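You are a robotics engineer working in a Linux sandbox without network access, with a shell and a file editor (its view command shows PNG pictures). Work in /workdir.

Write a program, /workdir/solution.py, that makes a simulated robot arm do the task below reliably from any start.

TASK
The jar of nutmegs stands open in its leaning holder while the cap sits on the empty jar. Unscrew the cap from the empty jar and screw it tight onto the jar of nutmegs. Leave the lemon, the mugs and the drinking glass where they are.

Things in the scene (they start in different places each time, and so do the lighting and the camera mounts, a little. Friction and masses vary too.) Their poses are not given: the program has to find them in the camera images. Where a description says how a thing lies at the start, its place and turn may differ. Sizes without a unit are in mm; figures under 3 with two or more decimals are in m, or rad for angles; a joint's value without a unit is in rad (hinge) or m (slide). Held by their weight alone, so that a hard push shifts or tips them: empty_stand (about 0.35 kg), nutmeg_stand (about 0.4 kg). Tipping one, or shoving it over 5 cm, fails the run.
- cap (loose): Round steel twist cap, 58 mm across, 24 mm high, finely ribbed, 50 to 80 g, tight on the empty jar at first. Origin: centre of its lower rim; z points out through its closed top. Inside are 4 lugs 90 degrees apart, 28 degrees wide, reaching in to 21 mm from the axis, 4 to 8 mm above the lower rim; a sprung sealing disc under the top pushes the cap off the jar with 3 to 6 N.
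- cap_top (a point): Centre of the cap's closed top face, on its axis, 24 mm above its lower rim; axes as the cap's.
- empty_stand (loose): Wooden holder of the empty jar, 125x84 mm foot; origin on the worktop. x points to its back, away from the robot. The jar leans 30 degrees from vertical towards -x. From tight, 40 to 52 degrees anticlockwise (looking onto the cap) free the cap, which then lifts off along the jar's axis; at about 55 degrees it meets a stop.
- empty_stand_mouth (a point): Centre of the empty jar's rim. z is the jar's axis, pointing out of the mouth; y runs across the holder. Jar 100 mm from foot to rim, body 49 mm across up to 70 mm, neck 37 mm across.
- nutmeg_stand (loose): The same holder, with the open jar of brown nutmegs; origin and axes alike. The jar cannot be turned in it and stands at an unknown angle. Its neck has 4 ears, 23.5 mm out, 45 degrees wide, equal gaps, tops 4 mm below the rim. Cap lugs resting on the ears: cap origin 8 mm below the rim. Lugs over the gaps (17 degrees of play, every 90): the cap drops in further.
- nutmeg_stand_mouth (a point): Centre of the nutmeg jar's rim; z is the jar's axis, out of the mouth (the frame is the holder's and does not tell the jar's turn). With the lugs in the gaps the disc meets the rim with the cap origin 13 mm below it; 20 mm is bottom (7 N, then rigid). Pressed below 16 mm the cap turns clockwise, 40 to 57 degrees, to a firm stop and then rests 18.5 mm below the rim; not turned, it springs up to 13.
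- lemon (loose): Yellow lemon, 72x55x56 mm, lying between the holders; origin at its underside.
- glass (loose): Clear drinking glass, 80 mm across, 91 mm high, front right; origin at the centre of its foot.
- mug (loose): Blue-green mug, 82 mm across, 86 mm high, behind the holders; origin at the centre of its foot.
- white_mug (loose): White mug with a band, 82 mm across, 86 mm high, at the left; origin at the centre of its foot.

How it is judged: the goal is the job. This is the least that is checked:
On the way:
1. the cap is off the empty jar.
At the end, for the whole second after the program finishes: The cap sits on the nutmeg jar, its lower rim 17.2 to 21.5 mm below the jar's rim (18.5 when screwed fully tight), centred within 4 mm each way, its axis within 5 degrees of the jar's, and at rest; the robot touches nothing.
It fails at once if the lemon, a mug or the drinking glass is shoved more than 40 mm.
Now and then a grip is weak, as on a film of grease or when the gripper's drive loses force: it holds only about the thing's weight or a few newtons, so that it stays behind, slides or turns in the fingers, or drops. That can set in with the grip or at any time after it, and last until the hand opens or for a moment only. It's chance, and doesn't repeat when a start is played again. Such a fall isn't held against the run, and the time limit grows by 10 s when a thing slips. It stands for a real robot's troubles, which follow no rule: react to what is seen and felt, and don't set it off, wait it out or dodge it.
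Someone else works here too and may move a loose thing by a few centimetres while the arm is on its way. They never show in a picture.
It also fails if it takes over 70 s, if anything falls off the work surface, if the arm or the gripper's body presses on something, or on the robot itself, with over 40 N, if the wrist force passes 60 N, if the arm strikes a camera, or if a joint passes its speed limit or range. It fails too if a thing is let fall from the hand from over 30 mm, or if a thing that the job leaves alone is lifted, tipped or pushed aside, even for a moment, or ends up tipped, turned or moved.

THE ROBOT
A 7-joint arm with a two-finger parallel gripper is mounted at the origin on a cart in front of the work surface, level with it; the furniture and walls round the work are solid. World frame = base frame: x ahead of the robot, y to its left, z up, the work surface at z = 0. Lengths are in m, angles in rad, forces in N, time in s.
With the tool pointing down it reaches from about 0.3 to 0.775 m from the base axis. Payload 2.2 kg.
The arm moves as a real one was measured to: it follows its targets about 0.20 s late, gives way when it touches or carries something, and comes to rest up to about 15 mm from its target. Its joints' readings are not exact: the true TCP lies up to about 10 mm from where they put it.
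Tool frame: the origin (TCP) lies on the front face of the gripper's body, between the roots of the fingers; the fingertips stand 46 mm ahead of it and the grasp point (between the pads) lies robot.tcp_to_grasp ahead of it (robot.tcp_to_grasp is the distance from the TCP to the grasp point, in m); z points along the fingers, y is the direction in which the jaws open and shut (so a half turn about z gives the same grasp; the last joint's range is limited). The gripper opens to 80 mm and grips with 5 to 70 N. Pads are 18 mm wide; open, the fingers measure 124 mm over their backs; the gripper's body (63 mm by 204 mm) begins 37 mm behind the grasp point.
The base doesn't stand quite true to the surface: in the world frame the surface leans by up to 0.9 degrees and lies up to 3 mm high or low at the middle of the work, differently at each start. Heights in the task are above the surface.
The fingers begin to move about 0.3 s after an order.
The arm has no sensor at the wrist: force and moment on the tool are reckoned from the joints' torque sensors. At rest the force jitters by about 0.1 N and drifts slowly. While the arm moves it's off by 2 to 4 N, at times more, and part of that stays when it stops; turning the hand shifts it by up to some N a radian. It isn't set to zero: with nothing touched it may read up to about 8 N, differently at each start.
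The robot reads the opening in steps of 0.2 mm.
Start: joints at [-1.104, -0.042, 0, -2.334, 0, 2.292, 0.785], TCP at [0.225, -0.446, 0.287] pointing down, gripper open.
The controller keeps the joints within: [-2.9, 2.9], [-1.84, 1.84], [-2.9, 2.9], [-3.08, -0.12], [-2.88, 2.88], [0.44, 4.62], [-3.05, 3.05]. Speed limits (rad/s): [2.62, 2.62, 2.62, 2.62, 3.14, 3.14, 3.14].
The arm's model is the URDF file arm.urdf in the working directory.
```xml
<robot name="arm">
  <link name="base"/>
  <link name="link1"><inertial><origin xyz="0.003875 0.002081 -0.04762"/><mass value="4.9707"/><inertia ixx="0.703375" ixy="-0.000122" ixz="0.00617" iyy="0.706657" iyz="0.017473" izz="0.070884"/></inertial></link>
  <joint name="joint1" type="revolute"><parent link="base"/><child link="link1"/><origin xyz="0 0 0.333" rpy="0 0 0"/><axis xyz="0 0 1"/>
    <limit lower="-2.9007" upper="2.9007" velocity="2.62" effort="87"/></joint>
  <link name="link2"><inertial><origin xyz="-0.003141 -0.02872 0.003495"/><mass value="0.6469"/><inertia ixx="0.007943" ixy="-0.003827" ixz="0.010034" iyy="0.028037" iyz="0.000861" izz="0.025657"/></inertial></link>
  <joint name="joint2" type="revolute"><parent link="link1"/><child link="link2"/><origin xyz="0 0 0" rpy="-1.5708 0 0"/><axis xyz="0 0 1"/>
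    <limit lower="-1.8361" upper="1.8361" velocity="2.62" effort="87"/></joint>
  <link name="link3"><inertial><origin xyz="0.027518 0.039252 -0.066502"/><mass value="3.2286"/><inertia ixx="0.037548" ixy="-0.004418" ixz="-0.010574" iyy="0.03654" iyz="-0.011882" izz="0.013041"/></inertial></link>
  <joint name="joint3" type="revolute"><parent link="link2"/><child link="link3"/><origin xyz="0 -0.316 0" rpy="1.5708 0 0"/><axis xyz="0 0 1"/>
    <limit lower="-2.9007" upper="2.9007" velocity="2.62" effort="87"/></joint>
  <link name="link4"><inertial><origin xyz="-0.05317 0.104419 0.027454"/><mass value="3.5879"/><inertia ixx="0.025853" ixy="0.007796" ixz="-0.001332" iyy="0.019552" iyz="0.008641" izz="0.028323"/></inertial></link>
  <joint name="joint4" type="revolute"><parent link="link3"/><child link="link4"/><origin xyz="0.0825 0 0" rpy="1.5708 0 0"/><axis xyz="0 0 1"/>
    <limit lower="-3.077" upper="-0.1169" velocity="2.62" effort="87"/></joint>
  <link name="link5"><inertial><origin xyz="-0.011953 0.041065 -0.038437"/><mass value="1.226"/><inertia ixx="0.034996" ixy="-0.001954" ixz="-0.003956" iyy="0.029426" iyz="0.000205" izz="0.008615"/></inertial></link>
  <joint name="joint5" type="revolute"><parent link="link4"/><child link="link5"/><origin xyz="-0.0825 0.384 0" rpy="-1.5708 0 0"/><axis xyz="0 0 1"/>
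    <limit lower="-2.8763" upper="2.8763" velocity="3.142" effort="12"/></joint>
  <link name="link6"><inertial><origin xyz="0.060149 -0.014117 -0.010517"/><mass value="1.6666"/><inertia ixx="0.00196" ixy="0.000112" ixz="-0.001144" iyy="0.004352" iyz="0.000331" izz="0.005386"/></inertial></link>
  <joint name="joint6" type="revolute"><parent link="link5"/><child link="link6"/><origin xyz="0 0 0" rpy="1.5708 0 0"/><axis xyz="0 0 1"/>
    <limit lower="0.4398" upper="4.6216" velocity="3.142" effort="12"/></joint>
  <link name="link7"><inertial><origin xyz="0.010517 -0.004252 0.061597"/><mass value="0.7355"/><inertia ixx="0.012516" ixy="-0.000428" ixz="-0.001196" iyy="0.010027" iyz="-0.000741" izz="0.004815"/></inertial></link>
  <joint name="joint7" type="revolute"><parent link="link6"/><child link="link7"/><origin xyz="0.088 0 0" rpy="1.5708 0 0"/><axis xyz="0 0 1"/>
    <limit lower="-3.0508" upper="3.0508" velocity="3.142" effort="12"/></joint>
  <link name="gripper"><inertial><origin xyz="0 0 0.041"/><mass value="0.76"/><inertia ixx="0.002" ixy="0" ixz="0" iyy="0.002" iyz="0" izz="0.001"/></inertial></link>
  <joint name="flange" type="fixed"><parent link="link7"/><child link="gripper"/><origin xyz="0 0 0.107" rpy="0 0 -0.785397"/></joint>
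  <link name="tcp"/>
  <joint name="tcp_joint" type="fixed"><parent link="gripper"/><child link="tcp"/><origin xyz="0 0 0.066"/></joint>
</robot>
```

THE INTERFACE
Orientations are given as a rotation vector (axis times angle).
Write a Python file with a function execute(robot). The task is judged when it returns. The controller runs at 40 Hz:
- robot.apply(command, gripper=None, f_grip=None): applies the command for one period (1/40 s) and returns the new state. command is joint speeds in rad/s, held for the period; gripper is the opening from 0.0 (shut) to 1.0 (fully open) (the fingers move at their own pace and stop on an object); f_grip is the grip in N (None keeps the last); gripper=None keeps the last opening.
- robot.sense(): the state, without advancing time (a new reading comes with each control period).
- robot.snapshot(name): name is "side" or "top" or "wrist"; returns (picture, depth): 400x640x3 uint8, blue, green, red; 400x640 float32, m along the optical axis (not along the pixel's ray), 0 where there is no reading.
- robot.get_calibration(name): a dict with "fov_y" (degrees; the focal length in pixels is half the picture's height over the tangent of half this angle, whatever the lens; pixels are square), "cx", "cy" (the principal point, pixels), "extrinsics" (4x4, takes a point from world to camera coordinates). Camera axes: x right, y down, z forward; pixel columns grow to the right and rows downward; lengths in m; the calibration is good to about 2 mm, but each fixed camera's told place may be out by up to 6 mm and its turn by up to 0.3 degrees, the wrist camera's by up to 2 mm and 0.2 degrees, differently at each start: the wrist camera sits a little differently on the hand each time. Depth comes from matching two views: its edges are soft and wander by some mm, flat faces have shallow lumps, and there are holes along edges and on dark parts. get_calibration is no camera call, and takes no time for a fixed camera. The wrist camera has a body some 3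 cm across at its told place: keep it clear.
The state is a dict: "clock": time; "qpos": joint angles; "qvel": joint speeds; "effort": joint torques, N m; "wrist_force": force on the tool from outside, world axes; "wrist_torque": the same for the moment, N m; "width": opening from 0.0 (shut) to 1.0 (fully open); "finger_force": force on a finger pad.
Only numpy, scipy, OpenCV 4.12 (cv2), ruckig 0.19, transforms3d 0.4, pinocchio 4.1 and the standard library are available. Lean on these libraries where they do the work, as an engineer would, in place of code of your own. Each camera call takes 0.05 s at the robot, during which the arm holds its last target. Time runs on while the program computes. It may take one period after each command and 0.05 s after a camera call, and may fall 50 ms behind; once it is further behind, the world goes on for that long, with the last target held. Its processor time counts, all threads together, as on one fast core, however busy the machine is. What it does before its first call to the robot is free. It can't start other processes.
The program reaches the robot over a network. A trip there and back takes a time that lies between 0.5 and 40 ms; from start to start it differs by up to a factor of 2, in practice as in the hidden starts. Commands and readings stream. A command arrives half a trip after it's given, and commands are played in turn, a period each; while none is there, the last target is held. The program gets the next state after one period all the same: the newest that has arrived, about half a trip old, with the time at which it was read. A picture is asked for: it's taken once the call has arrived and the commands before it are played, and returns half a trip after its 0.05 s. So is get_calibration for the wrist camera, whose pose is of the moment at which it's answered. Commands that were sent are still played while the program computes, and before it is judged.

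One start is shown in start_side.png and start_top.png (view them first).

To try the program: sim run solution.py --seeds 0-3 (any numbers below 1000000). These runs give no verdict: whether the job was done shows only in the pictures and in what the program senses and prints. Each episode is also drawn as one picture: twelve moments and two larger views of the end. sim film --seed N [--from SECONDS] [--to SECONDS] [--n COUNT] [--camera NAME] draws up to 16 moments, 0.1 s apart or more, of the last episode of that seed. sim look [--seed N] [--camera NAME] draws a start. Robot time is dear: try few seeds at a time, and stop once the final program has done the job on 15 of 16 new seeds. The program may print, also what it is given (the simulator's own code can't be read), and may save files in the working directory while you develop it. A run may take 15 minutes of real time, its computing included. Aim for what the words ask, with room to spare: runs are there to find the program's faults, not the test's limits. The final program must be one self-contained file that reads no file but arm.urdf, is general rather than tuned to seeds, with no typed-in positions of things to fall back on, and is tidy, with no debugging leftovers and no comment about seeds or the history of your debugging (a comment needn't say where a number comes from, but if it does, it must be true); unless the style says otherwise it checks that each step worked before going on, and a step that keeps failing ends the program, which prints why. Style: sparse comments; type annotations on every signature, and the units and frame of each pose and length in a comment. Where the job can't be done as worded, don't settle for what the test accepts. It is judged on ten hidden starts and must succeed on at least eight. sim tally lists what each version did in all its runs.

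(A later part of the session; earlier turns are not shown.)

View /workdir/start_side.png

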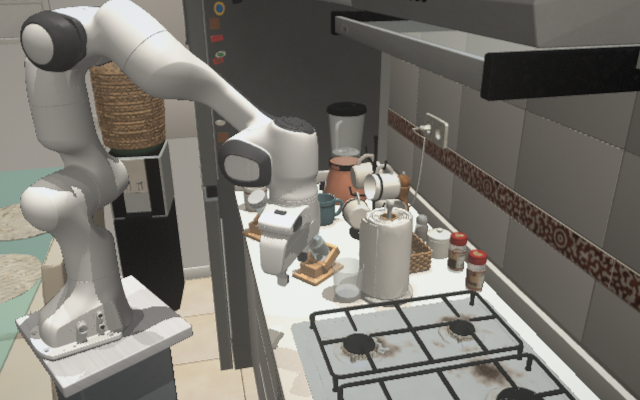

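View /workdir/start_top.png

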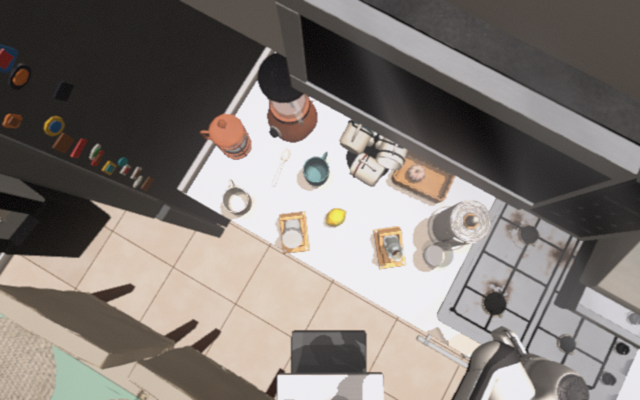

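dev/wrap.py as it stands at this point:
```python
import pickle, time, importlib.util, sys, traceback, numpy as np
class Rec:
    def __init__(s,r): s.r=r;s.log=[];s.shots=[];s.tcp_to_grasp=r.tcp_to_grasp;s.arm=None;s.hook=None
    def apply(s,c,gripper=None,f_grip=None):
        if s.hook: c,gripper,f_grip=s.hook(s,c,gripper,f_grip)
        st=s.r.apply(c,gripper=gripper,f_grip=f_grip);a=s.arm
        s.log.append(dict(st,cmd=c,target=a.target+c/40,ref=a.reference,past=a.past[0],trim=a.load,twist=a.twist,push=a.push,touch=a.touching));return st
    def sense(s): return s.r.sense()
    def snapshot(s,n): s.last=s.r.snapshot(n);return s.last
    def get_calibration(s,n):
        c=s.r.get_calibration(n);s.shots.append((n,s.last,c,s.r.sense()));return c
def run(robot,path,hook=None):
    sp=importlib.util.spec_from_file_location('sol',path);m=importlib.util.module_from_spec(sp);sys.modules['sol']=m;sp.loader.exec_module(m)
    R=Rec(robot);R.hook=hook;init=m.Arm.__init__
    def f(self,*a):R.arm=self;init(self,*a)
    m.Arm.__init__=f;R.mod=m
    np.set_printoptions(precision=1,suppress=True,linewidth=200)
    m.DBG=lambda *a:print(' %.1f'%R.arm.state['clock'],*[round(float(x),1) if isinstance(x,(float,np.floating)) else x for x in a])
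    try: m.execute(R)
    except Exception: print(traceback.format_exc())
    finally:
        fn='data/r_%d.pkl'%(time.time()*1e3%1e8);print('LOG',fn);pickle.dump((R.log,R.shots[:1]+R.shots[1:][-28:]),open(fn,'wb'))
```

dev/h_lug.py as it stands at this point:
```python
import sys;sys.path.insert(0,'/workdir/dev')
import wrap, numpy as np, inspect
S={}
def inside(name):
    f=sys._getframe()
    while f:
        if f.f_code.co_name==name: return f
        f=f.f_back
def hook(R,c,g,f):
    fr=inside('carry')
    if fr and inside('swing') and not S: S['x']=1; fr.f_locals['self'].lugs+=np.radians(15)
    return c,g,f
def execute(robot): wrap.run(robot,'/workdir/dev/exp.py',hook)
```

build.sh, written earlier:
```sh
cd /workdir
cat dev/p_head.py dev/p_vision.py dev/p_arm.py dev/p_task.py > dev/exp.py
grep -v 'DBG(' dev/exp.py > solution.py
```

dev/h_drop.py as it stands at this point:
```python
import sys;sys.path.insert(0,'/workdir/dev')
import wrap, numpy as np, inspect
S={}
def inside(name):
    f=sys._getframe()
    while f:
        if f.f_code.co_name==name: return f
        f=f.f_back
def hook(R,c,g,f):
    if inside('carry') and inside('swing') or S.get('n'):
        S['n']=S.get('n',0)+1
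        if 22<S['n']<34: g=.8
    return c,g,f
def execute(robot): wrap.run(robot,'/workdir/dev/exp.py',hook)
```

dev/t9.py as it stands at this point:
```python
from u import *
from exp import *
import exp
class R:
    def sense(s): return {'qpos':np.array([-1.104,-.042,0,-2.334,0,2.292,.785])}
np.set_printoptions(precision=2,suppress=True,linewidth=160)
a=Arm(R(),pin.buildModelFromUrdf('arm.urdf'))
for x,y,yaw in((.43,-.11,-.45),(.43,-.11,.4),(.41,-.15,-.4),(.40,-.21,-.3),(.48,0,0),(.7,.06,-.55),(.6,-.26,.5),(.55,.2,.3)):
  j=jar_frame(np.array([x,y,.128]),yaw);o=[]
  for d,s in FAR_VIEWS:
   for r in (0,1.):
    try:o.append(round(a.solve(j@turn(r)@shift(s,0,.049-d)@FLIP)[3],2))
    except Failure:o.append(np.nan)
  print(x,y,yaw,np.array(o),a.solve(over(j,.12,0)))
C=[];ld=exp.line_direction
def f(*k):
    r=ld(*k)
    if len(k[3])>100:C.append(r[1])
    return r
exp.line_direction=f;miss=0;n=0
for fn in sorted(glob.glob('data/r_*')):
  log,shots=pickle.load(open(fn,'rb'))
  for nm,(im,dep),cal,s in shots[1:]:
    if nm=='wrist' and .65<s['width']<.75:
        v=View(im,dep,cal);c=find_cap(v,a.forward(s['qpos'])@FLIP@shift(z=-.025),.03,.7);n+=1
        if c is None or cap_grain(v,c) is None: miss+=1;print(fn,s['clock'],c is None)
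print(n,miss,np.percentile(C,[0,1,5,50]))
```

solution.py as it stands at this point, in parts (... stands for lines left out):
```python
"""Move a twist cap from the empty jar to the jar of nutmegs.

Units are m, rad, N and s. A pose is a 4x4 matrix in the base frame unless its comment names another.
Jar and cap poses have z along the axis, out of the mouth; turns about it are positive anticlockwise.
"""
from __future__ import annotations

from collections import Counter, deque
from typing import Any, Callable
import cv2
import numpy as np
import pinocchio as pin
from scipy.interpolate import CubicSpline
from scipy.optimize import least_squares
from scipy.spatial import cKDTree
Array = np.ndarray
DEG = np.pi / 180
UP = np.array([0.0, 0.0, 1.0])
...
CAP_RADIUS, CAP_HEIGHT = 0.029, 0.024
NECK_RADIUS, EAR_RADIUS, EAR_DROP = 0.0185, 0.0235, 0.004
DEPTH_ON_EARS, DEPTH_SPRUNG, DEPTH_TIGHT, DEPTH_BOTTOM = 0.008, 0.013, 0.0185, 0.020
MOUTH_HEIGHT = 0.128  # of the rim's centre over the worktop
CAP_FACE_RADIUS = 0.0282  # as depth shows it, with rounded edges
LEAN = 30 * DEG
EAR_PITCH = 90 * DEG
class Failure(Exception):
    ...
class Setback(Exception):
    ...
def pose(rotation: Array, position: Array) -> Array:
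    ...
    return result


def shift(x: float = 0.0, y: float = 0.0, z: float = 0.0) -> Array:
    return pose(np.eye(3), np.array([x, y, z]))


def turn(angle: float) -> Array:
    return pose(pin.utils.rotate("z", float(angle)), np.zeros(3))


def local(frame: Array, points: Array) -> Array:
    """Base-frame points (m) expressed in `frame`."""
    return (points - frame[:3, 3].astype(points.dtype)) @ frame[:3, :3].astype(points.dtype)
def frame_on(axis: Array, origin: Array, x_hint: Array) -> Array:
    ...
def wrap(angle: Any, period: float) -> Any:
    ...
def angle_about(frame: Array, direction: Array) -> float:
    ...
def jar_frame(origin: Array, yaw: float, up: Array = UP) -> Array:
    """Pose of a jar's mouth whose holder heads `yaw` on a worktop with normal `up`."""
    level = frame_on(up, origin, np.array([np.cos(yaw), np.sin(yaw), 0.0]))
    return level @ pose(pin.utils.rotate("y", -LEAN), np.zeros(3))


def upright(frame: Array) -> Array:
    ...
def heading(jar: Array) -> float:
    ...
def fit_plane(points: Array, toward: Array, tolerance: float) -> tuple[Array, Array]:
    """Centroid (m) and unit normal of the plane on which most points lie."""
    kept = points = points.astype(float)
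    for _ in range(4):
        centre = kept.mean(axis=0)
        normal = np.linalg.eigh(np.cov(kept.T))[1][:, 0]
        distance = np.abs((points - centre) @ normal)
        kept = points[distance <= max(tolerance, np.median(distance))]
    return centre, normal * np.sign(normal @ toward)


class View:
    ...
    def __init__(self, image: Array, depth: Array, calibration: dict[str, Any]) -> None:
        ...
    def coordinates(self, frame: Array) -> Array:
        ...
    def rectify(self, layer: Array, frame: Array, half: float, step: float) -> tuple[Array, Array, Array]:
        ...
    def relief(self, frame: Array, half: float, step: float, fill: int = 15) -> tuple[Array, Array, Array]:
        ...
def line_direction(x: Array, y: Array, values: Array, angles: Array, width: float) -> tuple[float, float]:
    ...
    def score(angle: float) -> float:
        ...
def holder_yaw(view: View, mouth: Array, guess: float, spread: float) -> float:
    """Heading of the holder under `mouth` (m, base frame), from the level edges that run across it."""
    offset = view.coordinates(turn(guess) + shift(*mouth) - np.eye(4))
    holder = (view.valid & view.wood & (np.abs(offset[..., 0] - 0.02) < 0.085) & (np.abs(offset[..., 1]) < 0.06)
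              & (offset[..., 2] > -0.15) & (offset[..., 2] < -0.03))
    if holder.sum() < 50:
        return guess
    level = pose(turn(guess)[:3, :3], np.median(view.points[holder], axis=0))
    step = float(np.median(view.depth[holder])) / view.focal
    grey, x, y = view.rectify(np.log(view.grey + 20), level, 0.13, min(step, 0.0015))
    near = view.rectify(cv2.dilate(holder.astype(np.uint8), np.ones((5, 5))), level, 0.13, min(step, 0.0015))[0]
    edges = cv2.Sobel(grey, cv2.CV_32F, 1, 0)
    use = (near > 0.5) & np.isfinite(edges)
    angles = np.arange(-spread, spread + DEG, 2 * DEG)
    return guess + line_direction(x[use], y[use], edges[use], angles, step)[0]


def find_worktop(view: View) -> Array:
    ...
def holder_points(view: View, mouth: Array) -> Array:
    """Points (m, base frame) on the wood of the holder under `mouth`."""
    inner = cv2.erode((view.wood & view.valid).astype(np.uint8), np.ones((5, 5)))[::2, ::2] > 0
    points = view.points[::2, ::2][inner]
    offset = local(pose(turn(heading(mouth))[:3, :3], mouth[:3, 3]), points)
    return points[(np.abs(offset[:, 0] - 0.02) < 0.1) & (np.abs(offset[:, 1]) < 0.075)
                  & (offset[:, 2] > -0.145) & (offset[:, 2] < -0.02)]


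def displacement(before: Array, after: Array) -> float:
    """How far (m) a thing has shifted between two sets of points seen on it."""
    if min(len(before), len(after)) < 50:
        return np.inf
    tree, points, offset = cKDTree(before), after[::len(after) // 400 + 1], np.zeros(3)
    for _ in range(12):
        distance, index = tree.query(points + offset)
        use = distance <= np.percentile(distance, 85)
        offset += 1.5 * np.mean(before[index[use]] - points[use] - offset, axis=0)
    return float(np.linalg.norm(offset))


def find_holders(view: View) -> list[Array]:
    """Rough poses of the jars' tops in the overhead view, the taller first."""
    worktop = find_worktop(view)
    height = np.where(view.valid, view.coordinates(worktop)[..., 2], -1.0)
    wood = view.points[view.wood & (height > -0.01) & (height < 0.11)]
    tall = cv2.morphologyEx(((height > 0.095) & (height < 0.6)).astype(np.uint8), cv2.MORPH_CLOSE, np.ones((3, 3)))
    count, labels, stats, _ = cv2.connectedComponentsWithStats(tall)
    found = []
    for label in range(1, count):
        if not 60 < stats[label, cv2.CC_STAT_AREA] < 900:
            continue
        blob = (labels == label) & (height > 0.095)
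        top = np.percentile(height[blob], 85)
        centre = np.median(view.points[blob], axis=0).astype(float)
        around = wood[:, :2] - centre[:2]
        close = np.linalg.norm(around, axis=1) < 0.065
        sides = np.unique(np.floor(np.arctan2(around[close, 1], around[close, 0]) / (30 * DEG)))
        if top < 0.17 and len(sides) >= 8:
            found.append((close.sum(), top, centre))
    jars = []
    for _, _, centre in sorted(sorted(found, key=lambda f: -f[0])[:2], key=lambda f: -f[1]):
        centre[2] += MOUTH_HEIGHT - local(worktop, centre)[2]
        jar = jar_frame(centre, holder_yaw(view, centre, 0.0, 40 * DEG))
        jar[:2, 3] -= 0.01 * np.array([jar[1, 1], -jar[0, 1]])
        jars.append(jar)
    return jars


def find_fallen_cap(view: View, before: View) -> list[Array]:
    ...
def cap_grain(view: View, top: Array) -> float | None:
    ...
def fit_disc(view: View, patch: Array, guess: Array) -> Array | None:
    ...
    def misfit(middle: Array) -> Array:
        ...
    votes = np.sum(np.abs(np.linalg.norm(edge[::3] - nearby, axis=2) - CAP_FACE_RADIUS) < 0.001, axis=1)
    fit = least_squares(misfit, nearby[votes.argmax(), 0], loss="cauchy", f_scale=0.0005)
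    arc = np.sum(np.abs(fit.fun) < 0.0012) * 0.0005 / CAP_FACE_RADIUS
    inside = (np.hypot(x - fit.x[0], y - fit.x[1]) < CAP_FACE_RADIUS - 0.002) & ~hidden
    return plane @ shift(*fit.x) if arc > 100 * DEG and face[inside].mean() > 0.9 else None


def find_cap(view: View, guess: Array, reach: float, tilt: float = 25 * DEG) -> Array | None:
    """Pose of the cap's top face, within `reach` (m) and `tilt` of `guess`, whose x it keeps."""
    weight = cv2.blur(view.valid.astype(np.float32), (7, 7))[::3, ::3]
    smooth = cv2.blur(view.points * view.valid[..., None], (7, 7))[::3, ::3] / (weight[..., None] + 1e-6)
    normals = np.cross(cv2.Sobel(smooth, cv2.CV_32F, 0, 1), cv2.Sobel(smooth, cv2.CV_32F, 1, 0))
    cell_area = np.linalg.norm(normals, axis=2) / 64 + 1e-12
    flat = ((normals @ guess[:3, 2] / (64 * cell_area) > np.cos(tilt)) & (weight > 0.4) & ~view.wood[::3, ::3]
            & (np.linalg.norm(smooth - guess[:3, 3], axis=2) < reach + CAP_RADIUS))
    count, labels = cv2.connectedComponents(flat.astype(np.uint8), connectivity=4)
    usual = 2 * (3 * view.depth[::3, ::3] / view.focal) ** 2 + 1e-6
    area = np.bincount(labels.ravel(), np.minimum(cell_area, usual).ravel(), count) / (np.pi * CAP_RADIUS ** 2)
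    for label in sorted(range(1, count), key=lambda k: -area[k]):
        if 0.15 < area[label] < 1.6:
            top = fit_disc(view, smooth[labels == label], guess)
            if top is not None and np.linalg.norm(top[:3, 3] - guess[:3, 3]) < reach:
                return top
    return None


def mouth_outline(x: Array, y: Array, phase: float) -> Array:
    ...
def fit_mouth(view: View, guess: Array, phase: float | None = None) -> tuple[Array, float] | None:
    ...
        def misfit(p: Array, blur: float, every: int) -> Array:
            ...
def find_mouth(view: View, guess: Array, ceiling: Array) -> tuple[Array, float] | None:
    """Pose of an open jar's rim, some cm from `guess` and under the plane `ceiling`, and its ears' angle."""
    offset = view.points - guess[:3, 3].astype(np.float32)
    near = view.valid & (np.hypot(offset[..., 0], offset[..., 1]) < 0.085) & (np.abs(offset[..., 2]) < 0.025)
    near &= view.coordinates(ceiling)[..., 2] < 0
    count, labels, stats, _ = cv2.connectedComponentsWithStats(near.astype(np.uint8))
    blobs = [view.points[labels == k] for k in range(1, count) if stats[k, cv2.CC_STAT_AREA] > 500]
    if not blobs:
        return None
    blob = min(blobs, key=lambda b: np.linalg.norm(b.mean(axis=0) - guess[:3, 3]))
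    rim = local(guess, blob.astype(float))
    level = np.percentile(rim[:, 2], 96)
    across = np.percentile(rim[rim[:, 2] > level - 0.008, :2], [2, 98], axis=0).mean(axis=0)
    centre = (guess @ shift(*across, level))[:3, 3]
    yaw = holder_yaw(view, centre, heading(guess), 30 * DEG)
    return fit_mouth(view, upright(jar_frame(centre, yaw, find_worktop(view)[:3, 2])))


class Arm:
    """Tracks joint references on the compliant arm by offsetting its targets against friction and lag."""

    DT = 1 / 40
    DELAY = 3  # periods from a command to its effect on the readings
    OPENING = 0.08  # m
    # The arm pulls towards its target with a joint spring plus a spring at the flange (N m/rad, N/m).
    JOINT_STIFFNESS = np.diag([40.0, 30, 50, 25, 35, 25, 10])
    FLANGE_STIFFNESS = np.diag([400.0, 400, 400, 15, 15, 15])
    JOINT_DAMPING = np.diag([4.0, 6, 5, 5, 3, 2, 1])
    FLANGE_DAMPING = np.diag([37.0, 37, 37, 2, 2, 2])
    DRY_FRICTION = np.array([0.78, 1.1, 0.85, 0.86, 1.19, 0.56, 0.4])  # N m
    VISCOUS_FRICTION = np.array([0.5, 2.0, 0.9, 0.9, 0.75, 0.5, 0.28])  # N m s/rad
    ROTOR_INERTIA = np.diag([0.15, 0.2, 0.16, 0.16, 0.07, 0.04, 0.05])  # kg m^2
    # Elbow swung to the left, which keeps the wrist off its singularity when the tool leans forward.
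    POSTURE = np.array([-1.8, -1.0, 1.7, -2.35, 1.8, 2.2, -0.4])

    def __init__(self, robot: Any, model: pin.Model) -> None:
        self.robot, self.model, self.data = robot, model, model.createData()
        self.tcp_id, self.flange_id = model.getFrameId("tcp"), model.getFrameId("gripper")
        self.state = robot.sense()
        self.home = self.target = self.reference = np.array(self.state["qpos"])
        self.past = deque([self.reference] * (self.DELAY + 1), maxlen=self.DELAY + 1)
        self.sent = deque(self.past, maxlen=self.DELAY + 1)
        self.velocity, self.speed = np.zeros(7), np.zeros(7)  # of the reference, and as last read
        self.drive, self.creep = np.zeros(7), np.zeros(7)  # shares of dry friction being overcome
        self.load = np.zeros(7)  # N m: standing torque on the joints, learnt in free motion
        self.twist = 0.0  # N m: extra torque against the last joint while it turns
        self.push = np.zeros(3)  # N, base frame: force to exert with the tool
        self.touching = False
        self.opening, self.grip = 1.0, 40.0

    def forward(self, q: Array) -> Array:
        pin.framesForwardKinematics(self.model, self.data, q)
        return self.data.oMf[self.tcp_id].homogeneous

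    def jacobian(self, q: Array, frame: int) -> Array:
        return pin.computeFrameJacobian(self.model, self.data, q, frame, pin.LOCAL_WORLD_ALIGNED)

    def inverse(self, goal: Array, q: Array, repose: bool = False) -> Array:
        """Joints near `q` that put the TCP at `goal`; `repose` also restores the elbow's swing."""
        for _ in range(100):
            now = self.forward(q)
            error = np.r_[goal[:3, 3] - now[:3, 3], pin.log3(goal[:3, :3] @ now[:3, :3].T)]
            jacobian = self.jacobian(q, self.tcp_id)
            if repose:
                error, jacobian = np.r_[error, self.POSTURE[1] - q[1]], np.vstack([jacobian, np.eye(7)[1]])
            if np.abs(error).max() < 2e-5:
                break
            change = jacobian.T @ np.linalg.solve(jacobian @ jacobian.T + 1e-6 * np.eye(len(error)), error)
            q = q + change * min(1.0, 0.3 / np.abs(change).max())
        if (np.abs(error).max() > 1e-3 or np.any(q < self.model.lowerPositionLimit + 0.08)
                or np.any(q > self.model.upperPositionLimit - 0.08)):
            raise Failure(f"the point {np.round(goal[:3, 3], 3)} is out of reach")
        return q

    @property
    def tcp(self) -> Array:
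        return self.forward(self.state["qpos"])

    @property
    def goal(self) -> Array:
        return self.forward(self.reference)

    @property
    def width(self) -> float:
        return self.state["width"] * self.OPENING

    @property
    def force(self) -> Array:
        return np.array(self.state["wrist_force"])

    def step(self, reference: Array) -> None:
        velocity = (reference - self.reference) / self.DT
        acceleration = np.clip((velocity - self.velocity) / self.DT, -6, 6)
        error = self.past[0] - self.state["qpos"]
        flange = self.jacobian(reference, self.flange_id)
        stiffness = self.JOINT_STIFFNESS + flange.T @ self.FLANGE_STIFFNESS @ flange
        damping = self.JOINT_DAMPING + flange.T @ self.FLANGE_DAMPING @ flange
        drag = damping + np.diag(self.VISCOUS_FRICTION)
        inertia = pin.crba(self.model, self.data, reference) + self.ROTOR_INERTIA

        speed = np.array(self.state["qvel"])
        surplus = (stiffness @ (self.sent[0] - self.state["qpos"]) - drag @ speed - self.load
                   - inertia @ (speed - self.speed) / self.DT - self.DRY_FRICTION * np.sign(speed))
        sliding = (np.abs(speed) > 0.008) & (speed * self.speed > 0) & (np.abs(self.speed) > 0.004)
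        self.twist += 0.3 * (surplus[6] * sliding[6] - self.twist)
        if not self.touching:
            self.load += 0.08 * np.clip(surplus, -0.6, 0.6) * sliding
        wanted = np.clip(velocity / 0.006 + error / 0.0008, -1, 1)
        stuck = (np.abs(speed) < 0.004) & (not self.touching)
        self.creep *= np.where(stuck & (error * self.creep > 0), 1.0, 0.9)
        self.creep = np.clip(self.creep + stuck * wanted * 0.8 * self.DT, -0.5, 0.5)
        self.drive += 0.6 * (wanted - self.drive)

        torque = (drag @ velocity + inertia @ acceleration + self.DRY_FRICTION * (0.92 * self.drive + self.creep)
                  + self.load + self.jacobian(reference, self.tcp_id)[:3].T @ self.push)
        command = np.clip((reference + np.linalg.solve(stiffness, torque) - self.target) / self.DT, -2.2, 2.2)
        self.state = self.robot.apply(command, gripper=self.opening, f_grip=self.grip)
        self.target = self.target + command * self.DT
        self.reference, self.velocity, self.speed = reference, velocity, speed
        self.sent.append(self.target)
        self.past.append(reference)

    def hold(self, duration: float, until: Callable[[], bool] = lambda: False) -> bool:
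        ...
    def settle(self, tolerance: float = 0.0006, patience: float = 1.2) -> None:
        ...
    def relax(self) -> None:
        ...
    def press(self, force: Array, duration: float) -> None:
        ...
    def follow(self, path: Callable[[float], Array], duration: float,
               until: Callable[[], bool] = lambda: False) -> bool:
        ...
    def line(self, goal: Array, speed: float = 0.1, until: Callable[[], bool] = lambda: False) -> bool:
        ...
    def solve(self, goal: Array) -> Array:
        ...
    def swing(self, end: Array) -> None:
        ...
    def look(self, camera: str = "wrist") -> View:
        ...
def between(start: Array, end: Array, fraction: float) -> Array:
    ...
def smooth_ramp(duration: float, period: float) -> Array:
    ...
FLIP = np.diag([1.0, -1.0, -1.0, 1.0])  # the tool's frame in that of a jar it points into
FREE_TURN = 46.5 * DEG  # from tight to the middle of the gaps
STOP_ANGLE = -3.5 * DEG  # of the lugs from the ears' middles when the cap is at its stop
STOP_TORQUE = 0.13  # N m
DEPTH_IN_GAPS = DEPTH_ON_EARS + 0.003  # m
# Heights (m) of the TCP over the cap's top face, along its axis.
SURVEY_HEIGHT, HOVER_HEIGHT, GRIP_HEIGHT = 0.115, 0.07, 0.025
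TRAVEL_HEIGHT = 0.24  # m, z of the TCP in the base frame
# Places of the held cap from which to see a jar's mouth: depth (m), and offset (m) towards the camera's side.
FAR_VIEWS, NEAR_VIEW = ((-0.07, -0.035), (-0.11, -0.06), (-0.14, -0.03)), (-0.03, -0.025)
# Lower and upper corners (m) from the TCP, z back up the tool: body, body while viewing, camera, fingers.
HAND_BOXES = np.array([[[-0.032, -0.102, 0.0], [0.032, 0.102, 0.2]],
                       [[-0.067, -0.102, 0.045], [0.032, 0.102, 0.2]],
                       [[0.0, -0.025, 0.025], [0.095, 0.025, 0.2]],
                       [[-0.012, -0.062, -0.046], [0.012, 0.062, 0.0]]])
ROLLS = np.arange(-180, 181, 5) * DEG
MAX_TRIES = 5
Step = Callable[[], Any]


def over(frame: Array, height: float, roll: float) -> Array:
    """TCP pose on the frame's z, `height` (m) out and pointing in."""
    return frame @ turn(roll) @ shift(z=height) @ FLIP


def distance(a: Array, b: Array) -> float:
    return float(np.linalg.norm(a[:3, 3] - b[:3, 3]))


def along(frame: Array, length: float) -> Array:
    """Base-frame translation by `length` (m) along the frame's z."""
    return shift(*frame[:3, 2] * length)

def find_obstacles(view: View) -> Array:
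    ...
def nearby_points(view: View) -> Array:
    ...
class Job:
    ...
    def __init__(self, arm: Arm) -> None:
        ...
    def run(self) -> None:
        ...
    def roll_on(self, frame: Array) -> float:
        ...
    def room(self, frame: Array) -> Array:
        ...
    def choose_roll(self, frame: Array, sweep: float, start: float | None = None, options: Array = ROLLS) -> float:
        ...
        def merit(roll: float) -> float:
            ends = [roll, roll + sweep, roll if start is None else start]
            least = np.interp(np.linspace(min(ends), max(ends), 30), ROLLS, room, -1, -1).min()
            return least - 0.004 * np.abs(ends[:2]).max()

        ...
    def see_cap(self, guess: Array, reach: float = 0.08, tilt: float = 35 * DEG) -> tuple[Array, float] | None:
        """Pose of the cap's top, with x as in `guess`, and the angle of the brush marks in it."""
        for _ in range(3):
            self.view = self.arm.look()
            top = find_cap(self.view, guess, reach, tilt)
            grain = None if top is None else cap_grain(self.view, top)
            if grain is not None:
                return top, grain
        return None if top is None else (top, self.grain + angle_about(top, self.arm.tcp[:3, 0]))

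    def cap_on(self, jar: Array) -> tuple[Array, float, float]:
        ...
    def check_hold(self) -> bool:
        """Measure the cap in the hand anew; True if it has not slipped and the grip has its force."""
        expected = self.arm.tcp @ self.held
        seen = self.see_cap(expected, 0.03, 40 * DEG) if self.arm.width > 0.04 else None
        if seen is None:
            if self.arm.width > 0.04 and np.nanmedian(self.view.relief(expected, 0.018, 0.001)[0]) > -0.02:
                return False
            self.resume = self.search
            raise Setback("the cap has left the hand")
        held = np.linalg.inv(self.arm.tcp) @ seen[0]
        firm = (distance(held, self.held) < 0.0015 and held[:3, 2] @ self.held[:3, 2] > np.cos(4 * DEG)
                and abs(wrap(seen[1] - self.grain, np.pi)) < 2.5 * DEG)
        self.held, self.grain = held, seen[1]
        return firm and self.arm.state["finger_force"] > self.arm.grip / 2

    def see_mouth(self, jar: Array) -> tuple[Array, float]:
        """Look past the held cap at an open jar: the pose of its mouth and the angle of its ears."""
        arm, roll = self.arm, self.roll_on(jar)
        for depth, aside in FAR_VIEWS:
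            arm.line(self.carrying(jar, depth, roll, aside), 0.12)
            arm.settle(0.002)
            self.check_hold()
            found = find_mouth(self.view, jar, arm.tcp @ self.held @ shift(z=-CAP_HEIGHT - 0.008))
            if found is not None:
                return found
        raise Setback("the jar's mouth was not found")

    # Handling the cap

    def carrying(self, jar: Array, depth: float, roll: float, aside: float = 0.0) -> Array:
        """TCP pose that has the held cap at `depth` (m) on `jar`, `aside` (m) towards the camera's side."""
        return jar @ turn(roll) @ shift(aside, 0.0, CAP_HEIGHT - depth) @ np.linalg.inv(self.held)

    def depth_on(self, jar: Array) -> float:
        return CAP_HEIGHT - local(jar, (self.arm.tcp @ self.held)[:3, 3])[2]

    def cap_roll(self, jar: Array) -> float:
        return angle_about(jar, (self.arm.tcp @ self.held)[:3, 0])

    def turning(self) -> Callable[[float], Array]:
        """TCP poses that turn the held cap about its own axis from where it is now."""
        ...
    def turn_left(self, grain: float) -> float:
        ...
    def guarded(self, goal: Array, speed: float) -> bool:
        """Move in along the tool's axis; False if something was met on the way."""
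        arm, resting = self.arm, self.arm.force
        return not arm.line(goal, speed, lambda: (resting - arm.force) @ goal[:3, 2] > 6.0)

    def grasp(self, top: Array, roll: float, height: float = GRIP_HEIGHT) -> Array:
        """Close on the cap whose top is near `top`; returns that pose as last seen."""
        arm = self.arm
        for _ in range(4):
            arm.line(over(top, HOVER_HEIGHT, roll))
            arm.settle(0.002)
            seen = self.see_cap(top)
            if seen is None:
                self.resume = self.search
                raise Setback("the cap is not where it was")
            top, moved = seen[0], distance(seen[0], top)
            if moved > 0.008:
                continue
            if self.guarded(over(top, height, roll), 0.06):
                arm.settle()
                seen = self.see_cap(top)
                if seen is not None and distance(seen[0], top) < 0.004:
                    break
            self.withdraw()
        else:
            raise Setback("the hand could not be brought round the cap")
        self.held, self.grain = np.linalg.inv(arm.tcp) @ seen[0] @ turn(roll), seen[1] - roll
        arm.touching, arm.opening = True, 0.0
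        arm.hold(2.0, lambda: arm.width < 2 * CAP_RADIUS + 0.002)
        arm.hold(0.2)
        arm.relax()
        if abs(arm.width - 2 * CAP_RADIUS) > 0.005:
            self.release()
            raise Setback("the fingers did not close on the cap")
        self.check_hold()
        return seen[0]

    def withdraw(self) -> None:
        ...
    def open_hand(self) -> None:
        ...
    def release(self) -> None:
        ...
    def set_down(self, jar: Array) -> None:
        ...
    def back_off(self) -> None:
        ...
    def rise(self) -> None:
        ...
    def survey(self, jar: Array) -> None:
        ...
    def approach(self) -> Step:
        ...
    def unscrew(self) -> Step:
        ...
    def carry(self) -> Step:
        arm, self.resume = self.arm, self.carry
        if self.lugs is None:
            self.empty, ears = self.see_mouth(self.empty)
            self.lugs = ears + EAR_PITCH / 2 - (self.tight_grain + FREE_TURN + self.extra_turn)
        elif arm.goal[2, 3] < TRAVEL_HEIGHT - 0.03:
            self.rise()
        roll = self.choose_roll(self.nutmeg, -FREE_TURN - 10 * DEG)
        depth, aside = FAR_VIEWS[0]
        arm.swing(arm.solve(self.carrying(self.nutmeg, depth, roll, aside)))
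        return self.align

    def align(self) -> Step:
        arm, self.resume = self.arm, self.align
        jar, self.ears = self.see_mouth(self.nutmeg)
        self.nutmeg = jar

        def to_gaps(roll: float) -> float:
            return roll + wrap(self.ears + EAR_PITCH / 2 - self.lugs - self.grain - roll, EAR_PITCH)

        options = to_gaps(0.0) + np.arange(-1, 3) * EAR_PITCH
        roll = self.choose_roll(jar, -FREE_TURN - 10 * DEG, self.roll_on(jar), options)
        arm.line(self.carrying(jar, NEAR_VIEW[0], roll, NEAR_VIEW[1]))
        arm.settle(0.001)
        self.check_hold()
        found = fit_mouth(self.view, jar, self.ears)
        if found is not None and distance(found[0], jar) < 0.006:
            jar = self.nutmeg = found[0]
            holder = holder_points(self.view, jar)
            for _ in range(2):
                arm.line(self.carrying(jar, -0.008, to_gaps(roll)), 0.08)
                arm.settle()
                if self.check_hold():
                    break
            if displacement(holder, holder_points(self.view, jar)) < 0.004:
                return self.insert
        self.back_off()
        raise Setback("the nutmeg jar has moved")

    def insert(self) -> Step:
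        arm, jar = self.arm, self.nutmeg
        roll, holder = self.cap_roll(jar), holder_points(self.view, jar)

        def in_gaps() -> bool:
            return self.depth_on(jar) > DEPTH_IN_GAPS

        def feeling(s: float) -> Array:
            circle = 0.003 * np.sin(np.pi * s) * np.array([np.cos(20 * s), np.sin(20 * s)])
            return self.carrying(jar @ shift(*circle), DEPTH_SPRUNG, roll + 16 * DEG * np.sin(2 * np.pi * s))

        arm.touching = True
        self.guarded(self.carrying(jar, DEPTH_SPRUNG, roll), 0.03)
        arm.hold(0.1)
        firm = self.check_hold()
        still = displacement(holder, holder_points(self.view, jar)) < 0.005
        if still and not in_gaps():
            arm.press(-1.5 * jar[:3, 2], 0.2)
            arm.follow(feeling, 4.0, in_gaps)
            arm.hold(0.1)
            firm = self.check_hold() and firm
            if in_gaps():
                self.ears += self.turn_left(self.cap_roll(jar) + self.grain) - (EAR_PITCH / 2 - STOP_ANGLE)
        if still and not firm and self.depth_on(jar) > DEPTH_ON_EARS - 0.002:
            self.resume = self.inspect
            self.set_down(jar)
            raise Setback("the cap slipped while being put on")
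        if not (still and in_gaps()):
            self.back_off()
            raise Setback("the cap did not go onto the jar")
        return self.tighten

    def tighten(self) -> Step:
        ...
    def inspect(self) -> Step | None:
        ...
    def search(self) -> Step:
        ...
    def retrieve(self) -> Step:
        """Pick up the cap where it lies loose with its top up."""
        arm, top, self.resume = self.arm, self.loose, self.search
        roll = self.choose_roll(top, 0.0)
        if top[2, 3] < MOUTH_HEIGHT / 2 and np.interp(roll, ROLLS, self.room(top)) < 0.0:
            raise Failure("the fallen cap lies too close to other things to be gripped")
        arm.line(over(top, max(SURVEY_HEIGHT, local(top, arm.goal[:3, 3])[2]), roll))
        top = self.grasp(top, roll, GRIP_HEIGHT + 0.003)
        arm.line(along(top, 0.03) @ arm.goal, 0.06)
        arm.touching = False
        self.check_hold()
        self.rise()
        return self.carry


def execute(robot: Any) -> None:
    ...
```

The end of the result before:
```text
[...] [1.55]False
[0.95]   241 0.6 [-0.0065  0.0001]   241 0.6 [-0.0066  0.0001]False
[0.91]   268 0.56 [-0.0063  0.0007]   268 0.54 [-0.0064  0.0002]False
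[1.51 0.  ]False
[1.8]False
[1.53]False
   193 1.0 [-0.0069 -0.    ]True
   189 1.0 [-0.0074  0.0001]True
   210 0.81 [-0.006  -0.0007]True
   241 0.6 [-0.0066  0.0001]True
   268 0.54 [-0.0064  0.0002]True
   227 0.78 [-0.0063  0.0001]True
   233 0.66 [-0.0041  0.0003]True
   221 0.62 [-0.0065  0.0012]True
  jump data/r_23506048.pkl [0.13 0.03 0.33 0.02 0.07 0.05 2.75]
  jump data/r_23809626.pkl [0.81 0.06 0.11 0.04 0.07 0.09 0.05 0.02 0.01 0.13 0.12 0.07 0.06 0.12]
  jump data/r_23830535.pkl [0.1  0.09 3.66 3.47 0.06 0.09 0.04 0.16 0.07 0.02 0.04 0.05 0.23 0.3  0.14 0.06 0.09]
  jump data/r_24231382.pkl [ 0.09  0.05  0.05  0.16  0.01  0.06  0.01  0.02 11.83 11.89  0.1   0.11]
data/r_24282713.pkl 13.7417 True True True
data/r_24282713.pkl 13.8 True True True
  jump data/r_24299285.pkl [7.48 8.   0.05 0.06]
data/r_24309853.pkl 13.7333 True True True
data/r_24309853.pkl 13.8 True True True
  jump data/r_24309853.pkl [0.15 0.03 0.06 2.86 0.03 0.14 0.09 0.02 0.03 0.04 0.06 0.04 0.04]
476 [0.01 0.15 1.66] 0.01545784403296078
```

```bash
cd /workdir; python3 - <<'E'
s=open('dev/p_task.py').read()
s=s.replace('''# Places of the held cap from which to see a jar's mouth: depth (m), and offset (m) towards the camera's side.
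FAR_VIEWS, NEAR_VIEW = ((-0.07, -0.035), (-0.11, -0.06), (-0.14, -0.03)), (-0.03, -0.025)
''','''# Places of the held cap from which to see a jar's mouth: depth (m), offset (m) towards the camera's side, tilt.
FAR_VIEWS = ((-0.07, -0.035, 0.0), (-0.09, -0.04, 12 * DEG), (-0.125, -0.04, 20 * DEG))
NEAR_VIEW = (-0.03, -0.025, 0.0)
''')
s=s.replace('''        for depth, aside in FAR_VIEWS:
            arm.line(self.carrying(jar, depth, roll, aside), 0.12)''','''        for place in FAR_VIEWS:
            arm.line(self.carrying(jar, roll, *place), 0.12)''')
s=s.replace('''    def carrying(self, jar: Array, depth: float, roll: float, aside: float = 0.0) -> Array:''','''    def carrying(self, jar: Array, roll: float, depth: float, aside: float = 0.0, tilt: float = 0.0) -> Array:''')
s=s.replace("shift(aside, 0.0, CAP_HEIGHT - depth) @ np","shift(aside, 0.0, CAP_HEIGHT - depth) @ turn(tilt, \"y\") @ np")
s=s.replace('''        depth, aside = FAR_VIEWS[0]
        arm.swing(arm.solve(self.carrying(self.nutmeg, depth, roll, aside)))''','''        arm.swing(arm.solve(self.carrying(self.nutmeg, roll, *FAR_VIEWS[0])))''')
s=s.replace("self.carrying(jar, NEAR_VIEW[0], roll, NEAR_VIEW[1])","self.carrying(jar, roll, *NEAR_VIEW)")
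s=s.replace("self.carrying(jar, -0.008, to_gaps(roll))","self.carrying(jar, to_gaps(roll), -0.008)")
s=s.replace("self.carrying(jar @ shift(*circle), DEPTH_SPRUNG, roll + 16 * DEG * np.sin(2 * np.pi * s))","self.carrying(jar @ shift(*circle), roll + 16 * DEG * np.sin(2 * np.pi * s), DEPTH_SPRUNG)")
s=s.replace("self.carrying(jar, DEPTH_SPRUNG, roll)","self.carrying(jar, roll, DEPTH_SPRUNG)")
s=s.replace('''        if abs(arm.width - 2 * CAP_RADIUS) > 0.005:
            self.release()
            raise Setback("the fingers did not close on the cap")''','''        if abs(arm.width - 2 * CAP_RADIUS) > 0.005 or not arm.gripping:
            self.release()
            raise Setback("the fingers did not close firmly on the cap")''')
s=s.replace('firm and self.arm.state["finger_force"] > self.arm.grip / 2','firm and self.arm.gripping')
s=s.replace('''        arm.line(along(top, 0.03) @ arm.goal, 0.06)
        arm.touching = False
        self.check_hold()
''','''        arm.line(along(top, 0.015) @ arm.goal, 0.04)
        arm.hold(0.15)
        if not self.check_hold():
            arm.line(along(top, self.depth_on(top) - CAP_HEIGHT) @ arm.goal, 0.04)
            self.release()
            self.resume = self.retrieve
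            raise Setback("the cap slipped while being picked up")
        arm.line(along(top, 0.015) @ arm.goal)
        arm.touching = False
''')
s=s.replace("    def depth_on(self, jar: Array) -> float:\n",'    def depth_on(self, jar: Array) -> float:\n        """Depth (m) of the held cap on `jar`."""\n')
s=s.replace("def distance(a: Array, b: Array) -> float:\n",'def distance(a: Array, b: Array) -> float:\n    """Between the origins of two poses (m)."""\n')
s=s.replace('"""Move in along the tool\'s axis; False if something was met on the way."""','"""Move in to the TCP pose `goal` at `speed` (m/s); False if something was met on the way."""')
s=s.replace('"""Close on the cap whose top is near `top`; returns that pose as last seen."""','"""Close on the cap whose top is near `top`, the TCP `height` (m) over it; returns that pose as last seen."""')
s=s.replace('"""Pose of the cap\'s top, with x as in `guess`, and the angle of the brush marks in it."""','"""Pose of the cap\'s top within `reach` (m) of `guess`, whose x it keeps, and its brush marks\' angle."""')
s=s.replace('''            return least - 0.004''','''            return least - 0.004''')
open('dev/p_task.py','w').write(s)
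s=open('dev/p_arm.py').read()
s=s.replace('''    def step(self, reference: Array) -> None:
''','''    @property
    def gripping(self) -> bool:
        return self.state["finger_force"] > self.grip / 2

    def step(self, reference: Array) -> None:
        """Advance one period with the joints `reference` as the goal."""
''')
s=s.replace("    def width(self) -> float:\n",'    def width(self) -> float:\n        """Between the pads (m)."""\n').replace("    def force(self) -> Array:\n",'    def force(self) -> Array:\n        """On the tool (N, base frame)."""\n')
s=s.replace("    def tcp(self) -> Array:\n",'    def tcp(self) -> Array:\n        """Pose of the TCP as read."""\n').replace("    def goal(self) -> Array:\n",'    def goal(self) -> Array:\n        """Pose of the TCP as wanted."""\n')
s=s.replace("self.opening, self.grip = 1.0, 40.0","self.opening, self.grip = 1.0, 40.0  # share of OPENING, N").replace("PositionLimit + 0.08","PositionLimit + 0.06").replace("PositionLimit - 0.08","PositionLimit - 0.06")
open('dev/p_arm.py','w').write(s)
s=open('dev/p_head.py').read()
s=s.replace('''def turn(angle: float) -> Array:
    return pose(pin.utils.rotate("z", float''','''def turn(angle: float, axis: str = "z") -> Array:
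    return pose(pin.utils.rotate(axis, float''').replace('pose(pin.utils.rotate("y", -LEAN), np.zeros(3))','turn(-LEAN, "y")')
s=s.replace('''        distance = np.abs((points - centre) @ normal)
        kept = points[distance <= max(tolerance, np.median(distance))]''','''        off = np.abs((points - centre) @ normal)
        kept = points[off <= max(tolerance, np.median(off))]''').replace("plane on which most points lie.","plane on which most points lie, to `tolerance` (m).")
s=s.replace("Units are m, rad, N and s. A pose is a 4x4 matrix in the base frame unless its comment names another.","Units are m, rad, N and s throughout. Poses (4x4) and points are in the base frame unless a comment names another.")
open('dev/p_head.py','w').write(s)
s=open('dev/p_vision.py').read()
s=s.replace("view.coordinates(turn(guess) + shift(*mouth) - np.eye(4))","view.coordinates(shift(*mouth) @ turn(guess))")
s=s.replace("level = pose(turn(guess)[:3, :3], np.median(view.points[holder], axis=0))","level = shift(*np.median(view.points[holder], axis=0)) @ turn(guess)")
s=s.replace("local(pose(turn(heading(mouth))[:3, :3], mouth[:3, 3]), points)","local(shift(*mouth[:3, 3]) @ turn(heading(mouth)), points)")
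s=s.replace('''        distance, index = tree.query(points + offset)
        use = distance <= np.percentile(distance, 85)''','''        gap, index = tree.query(points + offset)
        use = gap <= np.percentile(gap, 85)''').replace("tilt: float = 25 * DEG) -> Array | None","tilt: float) -> Array | None")
s=s.replace('''    step = float(np.median(view.depth[holder])) / view.focal
    grey, x, y = view.rectify(np.log(view.grey + 20), level, 0.13, min(step, 0.0015))
    near = view.rectify(cv2.dilate(holder.astype(np.uint8), np.ones((5, 5))), level, 0.13, min(step, 0.0015))[0]''','''    pixel = float(np.median(view.depth[holder])) / view.focal
    step = min(pixel, 0.0015)
    grey, x, y = view.rectify(np.log(view.grey + 20), level, 0.13, step)
    near = view.rectify(cv2.dilate(holder.astype(np.uint8), np.ones((5, 5))), level, 0.13, step)[0]''').replace("edges[use], angles, step)","edges[use], angles, pixel)")
s=s.replace("        jar[:2, 3] -= 0.01 * np.array([jar[1, 1], -jar[0, 1]])\n","        jar[:2, 3] += 0.01 * jar[:2, 2] / np.sin(LEAN)  # the blob includes the jar's shoulder, behind the mouth\n")
open('dev/p_vision.py','w').write(s)
E
sh dev/build.sh; awk 'length>120{print FILENAME": "FNR}' solution.py; sed -i 's/for d,s in FAR_VIEWS/for d,s,tl in FAR_VIEWS/; s/.049-d)@FLIP/.024-d)@turn(tl,"y")@shift(z=.025)@FLIP/' dev/t9.py; sed -i '/^C=\[\]/,$d' dev/t9.py; python3 dev/t9.py
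cat > dev/h_move.py <<'E'
import sys;sys.path.insert(0,'/workdir/dev')
import wrap, numpy as np
from h_lug import inside
S={}
def hook(R,c,g,f):
    fr=inside('unscrew')
    if fr and 'seated' in fr.f_locals and 'a' not in S: S['a']=1; fr.f_locals['self'].nutmeg[0,3]+=.04
    fr=inside('align')
    if fr and 'holder' in fr.f_locals and 'b' not in S: S['b']=1; fr.f_locals['holder'][:]+=np.float32([.0,.02,0])
    fr=inside('grasp')
    if fr and 'c' not in S: S['c']=1; fr.f_locals['top'][:3,3]+=[.02,.02,0]
    return c,g,f
def execute(robot): wrap.run(robot,'/workdir/dev/exp.py',hook)
E
sim run dev/h_move.py --seeds 29-30 | grep -v drawn; sim run dev/h_drop.py --seeds 25-25 | grep -v drawn
```

```text
0.43 -0.11 -0.45 [-2.91 -2.9  -2.91 -2.91 -2.89 -2.93] [-1.31 -1.    1.44 -2.83  1.67  2.5   0.  ]
0.43 -0.11 0.4 [-2.82 -2.72 -2.78 -2.77 -2.76 -2.81] [-1.67 -1.    1.3  -2.76  1.66  1.9  -1.09]
0.41 -0.15 -0.4 [-2.95 -2.91 -2.94 -2.93 -2.92 -2.97] [-1.4  -1.    1.38 -2.86  1.73  2.42 -0.23]
0.4 -0.21 -0.3 [-2.9  -2.84 -2.88 -2.85 -2.86 -2.9 ] [-1.68 -1.    1.36 -2.82  1.76  2.25 -0.56]
0.48 0 0 [-2.82 -2.78 -2.8  -2.79 -2.78 -2.83] [-1.24 -1.    1.45 -2.73  1.74  2.36 -0.31]
0.7 0.06 -0.55 [-2.04 -2.07 -1.99 -2.02 -1.95 -1.95] [-1.83 -1.    1.9  -1.96  1.01  2.56  0.96]
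0.6 -0.26 0.5 [-2.05 -1.93 -2.02 -2.   -1.99 -2.06] [-2.54 -1.    1.73 -2.    1.61  1.78 -1.13]
0.55 0.2 0.3 [-2.5  -2.46 -2.48 -2.47 -2.45 -2.5 ] [-1.23 -1.    1.64 -2.41  1.69  2.38 -0.2 ]
seed 29: ran (31.27 s, 1.29 s of it while the program computed)
  peaks (forces smoothed over 0.04 s; joint_speed as a share of its limit): {'wrist_N': 9.09, 'joint_speed': 0.6}
  printed:
     4.0 first [ 476.2 -220.9  134.5] 132.3 grain 4.3 yaw -7.8
     7.9 gripped [ 0.5  0.4 25.1] 29.2 roll -25.0 need 46.6 depth 18.4 yaw -7.8 room [25. 25. 25.]
     10.3 turned True [ 0.4  0.3 25.1] 29.6 dragged 0.0
     11.4 lift True [ 0.4  0.2 25.2] holder 1.8 depth 6.2
     13.0 empty ears -18.7 lugs -24.5
     16.0 nutmeg [528.  130.5 130.8] -8.6 ears 13.2 roll 53.5 room [25. 25. 25. 25.]
     17.4 near [-1.2  0.1 -0. ]
    19.6 s: the nutmeg jar has moved
     20.6 nutmeg [527.5 130.9 130.2] -7.9 ears 12.3 roll 52.2 room [25. 25. 25. 25.]
     21.8 near [-0.3 -0.6  0.3]
     24.1 inserted True True 12.9 [-0.2 -0.4 11.1]
     25.1 pressed True 20.1 [-0.4 -0.3  3.9] [ 0.5  0.3 25.1]
     28.0 left 48.9 turned 50.0 twist 20.9
     28.1 dragged -4.0 left 2.9
     29.9 inspect 18.8 1.5 -12.5 [525.3 129.9 135.6]
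    The cap is tight on the nutmeg jar, 18.8 mm down.
    LOG data/r_24712364.pkl
seed 30: ran (28.44 s, 1.11 s of it while the program computed)
  peaks (forces smoothed over 0.04 s; joint_speed as a share of its limit): {'wrist_N': 8.53, 'joint_speed': 0.61}
  printed:
     3.1 first [ 557.4 -190.5  130.1] 132.0 grain 2.6 yaw -25.5
     6.9 gripped [-0.2  0.5 25.1] 27.7 roll -25.0 need 46.6 depth 18.7 yaw -25.6 room [25. 25. 25.]
     9.2 turned True [-0.2  0.3 25.1] 27.7 dragged 0.0
     10.3 lift True [-0.2  0.4 25.2] holder 2.2 depth 6.1
     11.9 empty ears -20.9 lugs -25.0
     13.4 nutmeg [544.7 115.6 126.5] 0.9 ears -29.7 roll 12.6 room [25. 25. 25. 25.]
     14.6 near [-0.5  1.4  0.2]
    16.7 s: the nutmeg jar has moved
     17.7 nutmeg [544.8 117.2 127. ] 1.3 ears -30.2 roll 12.1 room [25. 25. 25. 25.]
     18.9 near [-0.8 -0.4  0.1]
     21.2 inserted True True 13.1 [-0.4 -0.4 10.9]
     22.3 pressed True 20.5 [-0.7 -0.3  3.5] [-0.1  0.4 25.1]
     25.1 left 48.4 turned 49.5 twist 19.1
     25.3 dragged -3.0 left 2.0
     27.0 inspect 19.3 2.8 -1.9 [542.  116.7 131.7]
    The cap is tight on the nutmeg jar, 19.3 mm down.
    LOG data/r_24710186.pkl
2 run
seed 25: ran (26.37 s, 0.41 s of it while the program computed)
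  peaks (forces smoothed over 0.04 s; joint_speed as a share of its limit): {'wrist_N': 4.85, 'joint_speed': 0.62}
  printed:
     4.1 first [ 565.5 -115.4  133.8] 132.4 grain 2.9 yaw -9.0
     7.3 gripped [ 0.1 -0.8 25.3] 27.7 roll -25.0 need 46.6 depth 18.7 yaw -8.9 room [25. 25. 25.]
     9.6 turned True [ 0.1 -0.9 25.2] 27.7 dragged 0.5
     10.8 lift True [ 0.1 -1.  25.3] holder 2.0 depth 6.2
     12.4 empty ears -20.6 lugs -25.0
    13.8 s: the cap has left the hand
     22.8 fallen [ 427.8 -353.    40.9] None
    Stopped: the cap is lost, or does not lie with its top up
    LOG data/r_24745261.pkl
1 run
```

```bash
cd /workdir; cat > dev/h_ears.py <<'E'
import sys;sys.path.insert(0,'/workdir/dev')
import wrap, numpy as np
from h_lug import inside
S={}
def hook(R,c,g,f):
    fr=inside('carry')
    if fr and inside('swing') and 'a' not in S: S['a']=1; fr.f_locals['self'].lugs+=np.radians(40)
    fr=inside('insert')
    if fr and 'still' in fr.f_locals and 'b' not in S: S['b']=1; fr.f_locals['self'].lugs-=np.radians(40)
    if S.get('b')==1:
        if R.arm.opening==1: S['b']=2
        else: g=.76
    return c,g,f
def execute(robot): wrap.run(robot,'/workdir/dev/exp.py',hook)
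E
sim run dev/h_ears.py --seeds 31-31 | grep -v drawn
```

```text
seed 31: ran (37.35 s, 1.1 s of it while the program computed)
  peaks (forces smoothed over 0.04 s; joint_speed as a share of its limit): {'wrist_N': 9.18, 'joint_speed': 0.6}; upsets: ['nutmeg_stand was moved 18 mm at 4.7 s']
  printed:
     3.0 first [571.4 -12.7 132.7] 132.4 grain 1.1 yaw -22.0
     6.3 gripped [ 0.   1.7 25. ] 26.6 roll -25.0 need 46.8 depth 18.5 yaw -22.0 room [25. 25. 25.]
     8.6 turned True [ 0.1  1.6 25. ] 26.2 dragged 0.0
     9.7 lift True [ 0.1  1.5 25. ] holder 1.6 depth 5.9
     11.3 empty ears -21.9 lugs -24.6
     12.9 nutmeg [ 560.8 -199.2  128.4] -1.7 ears 43.3 roll -43.3 room [25. 25. 25. 25.]
     14.0 near [0.  0.5 0.1]
     16.3 inserted True True 9.2 [ 0.5 -1.  14.8]
     16.9 searched 9.7 [-0.1 -0.8 14.3] 0.1
     17.7 set down 12.3
    19.3 s: the cap slipped while being put on
     19.4 retrieve -10.0 25.0
     26.5 nutmeg [ 563.2 -200.2  128.4] -0.9 ears 42.7 roll 25.7 room [20.9 24.1 20.9 25. ]
     27.9 near [ 0.5  1.3 -0.3]
     30.2 inserted True True 12.6 [-0.1  0.3 11.4]
     31.2 pressed True 19.8 [-0.2  0.5  4.2] [ 2.   1.3 28.2]
     34.1 left 48.5 turned 49.5 twist 18.5
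     34.2 dragged -1.5 left 1.0
     36.0 inspect 18.9 1.5 -3.1 [ 561.4 -200.5  133.8]
    The cap is tight on the nutmeg jar, 18.9 mm down.
    LOG data/r_24814890.pkl
1 run
```

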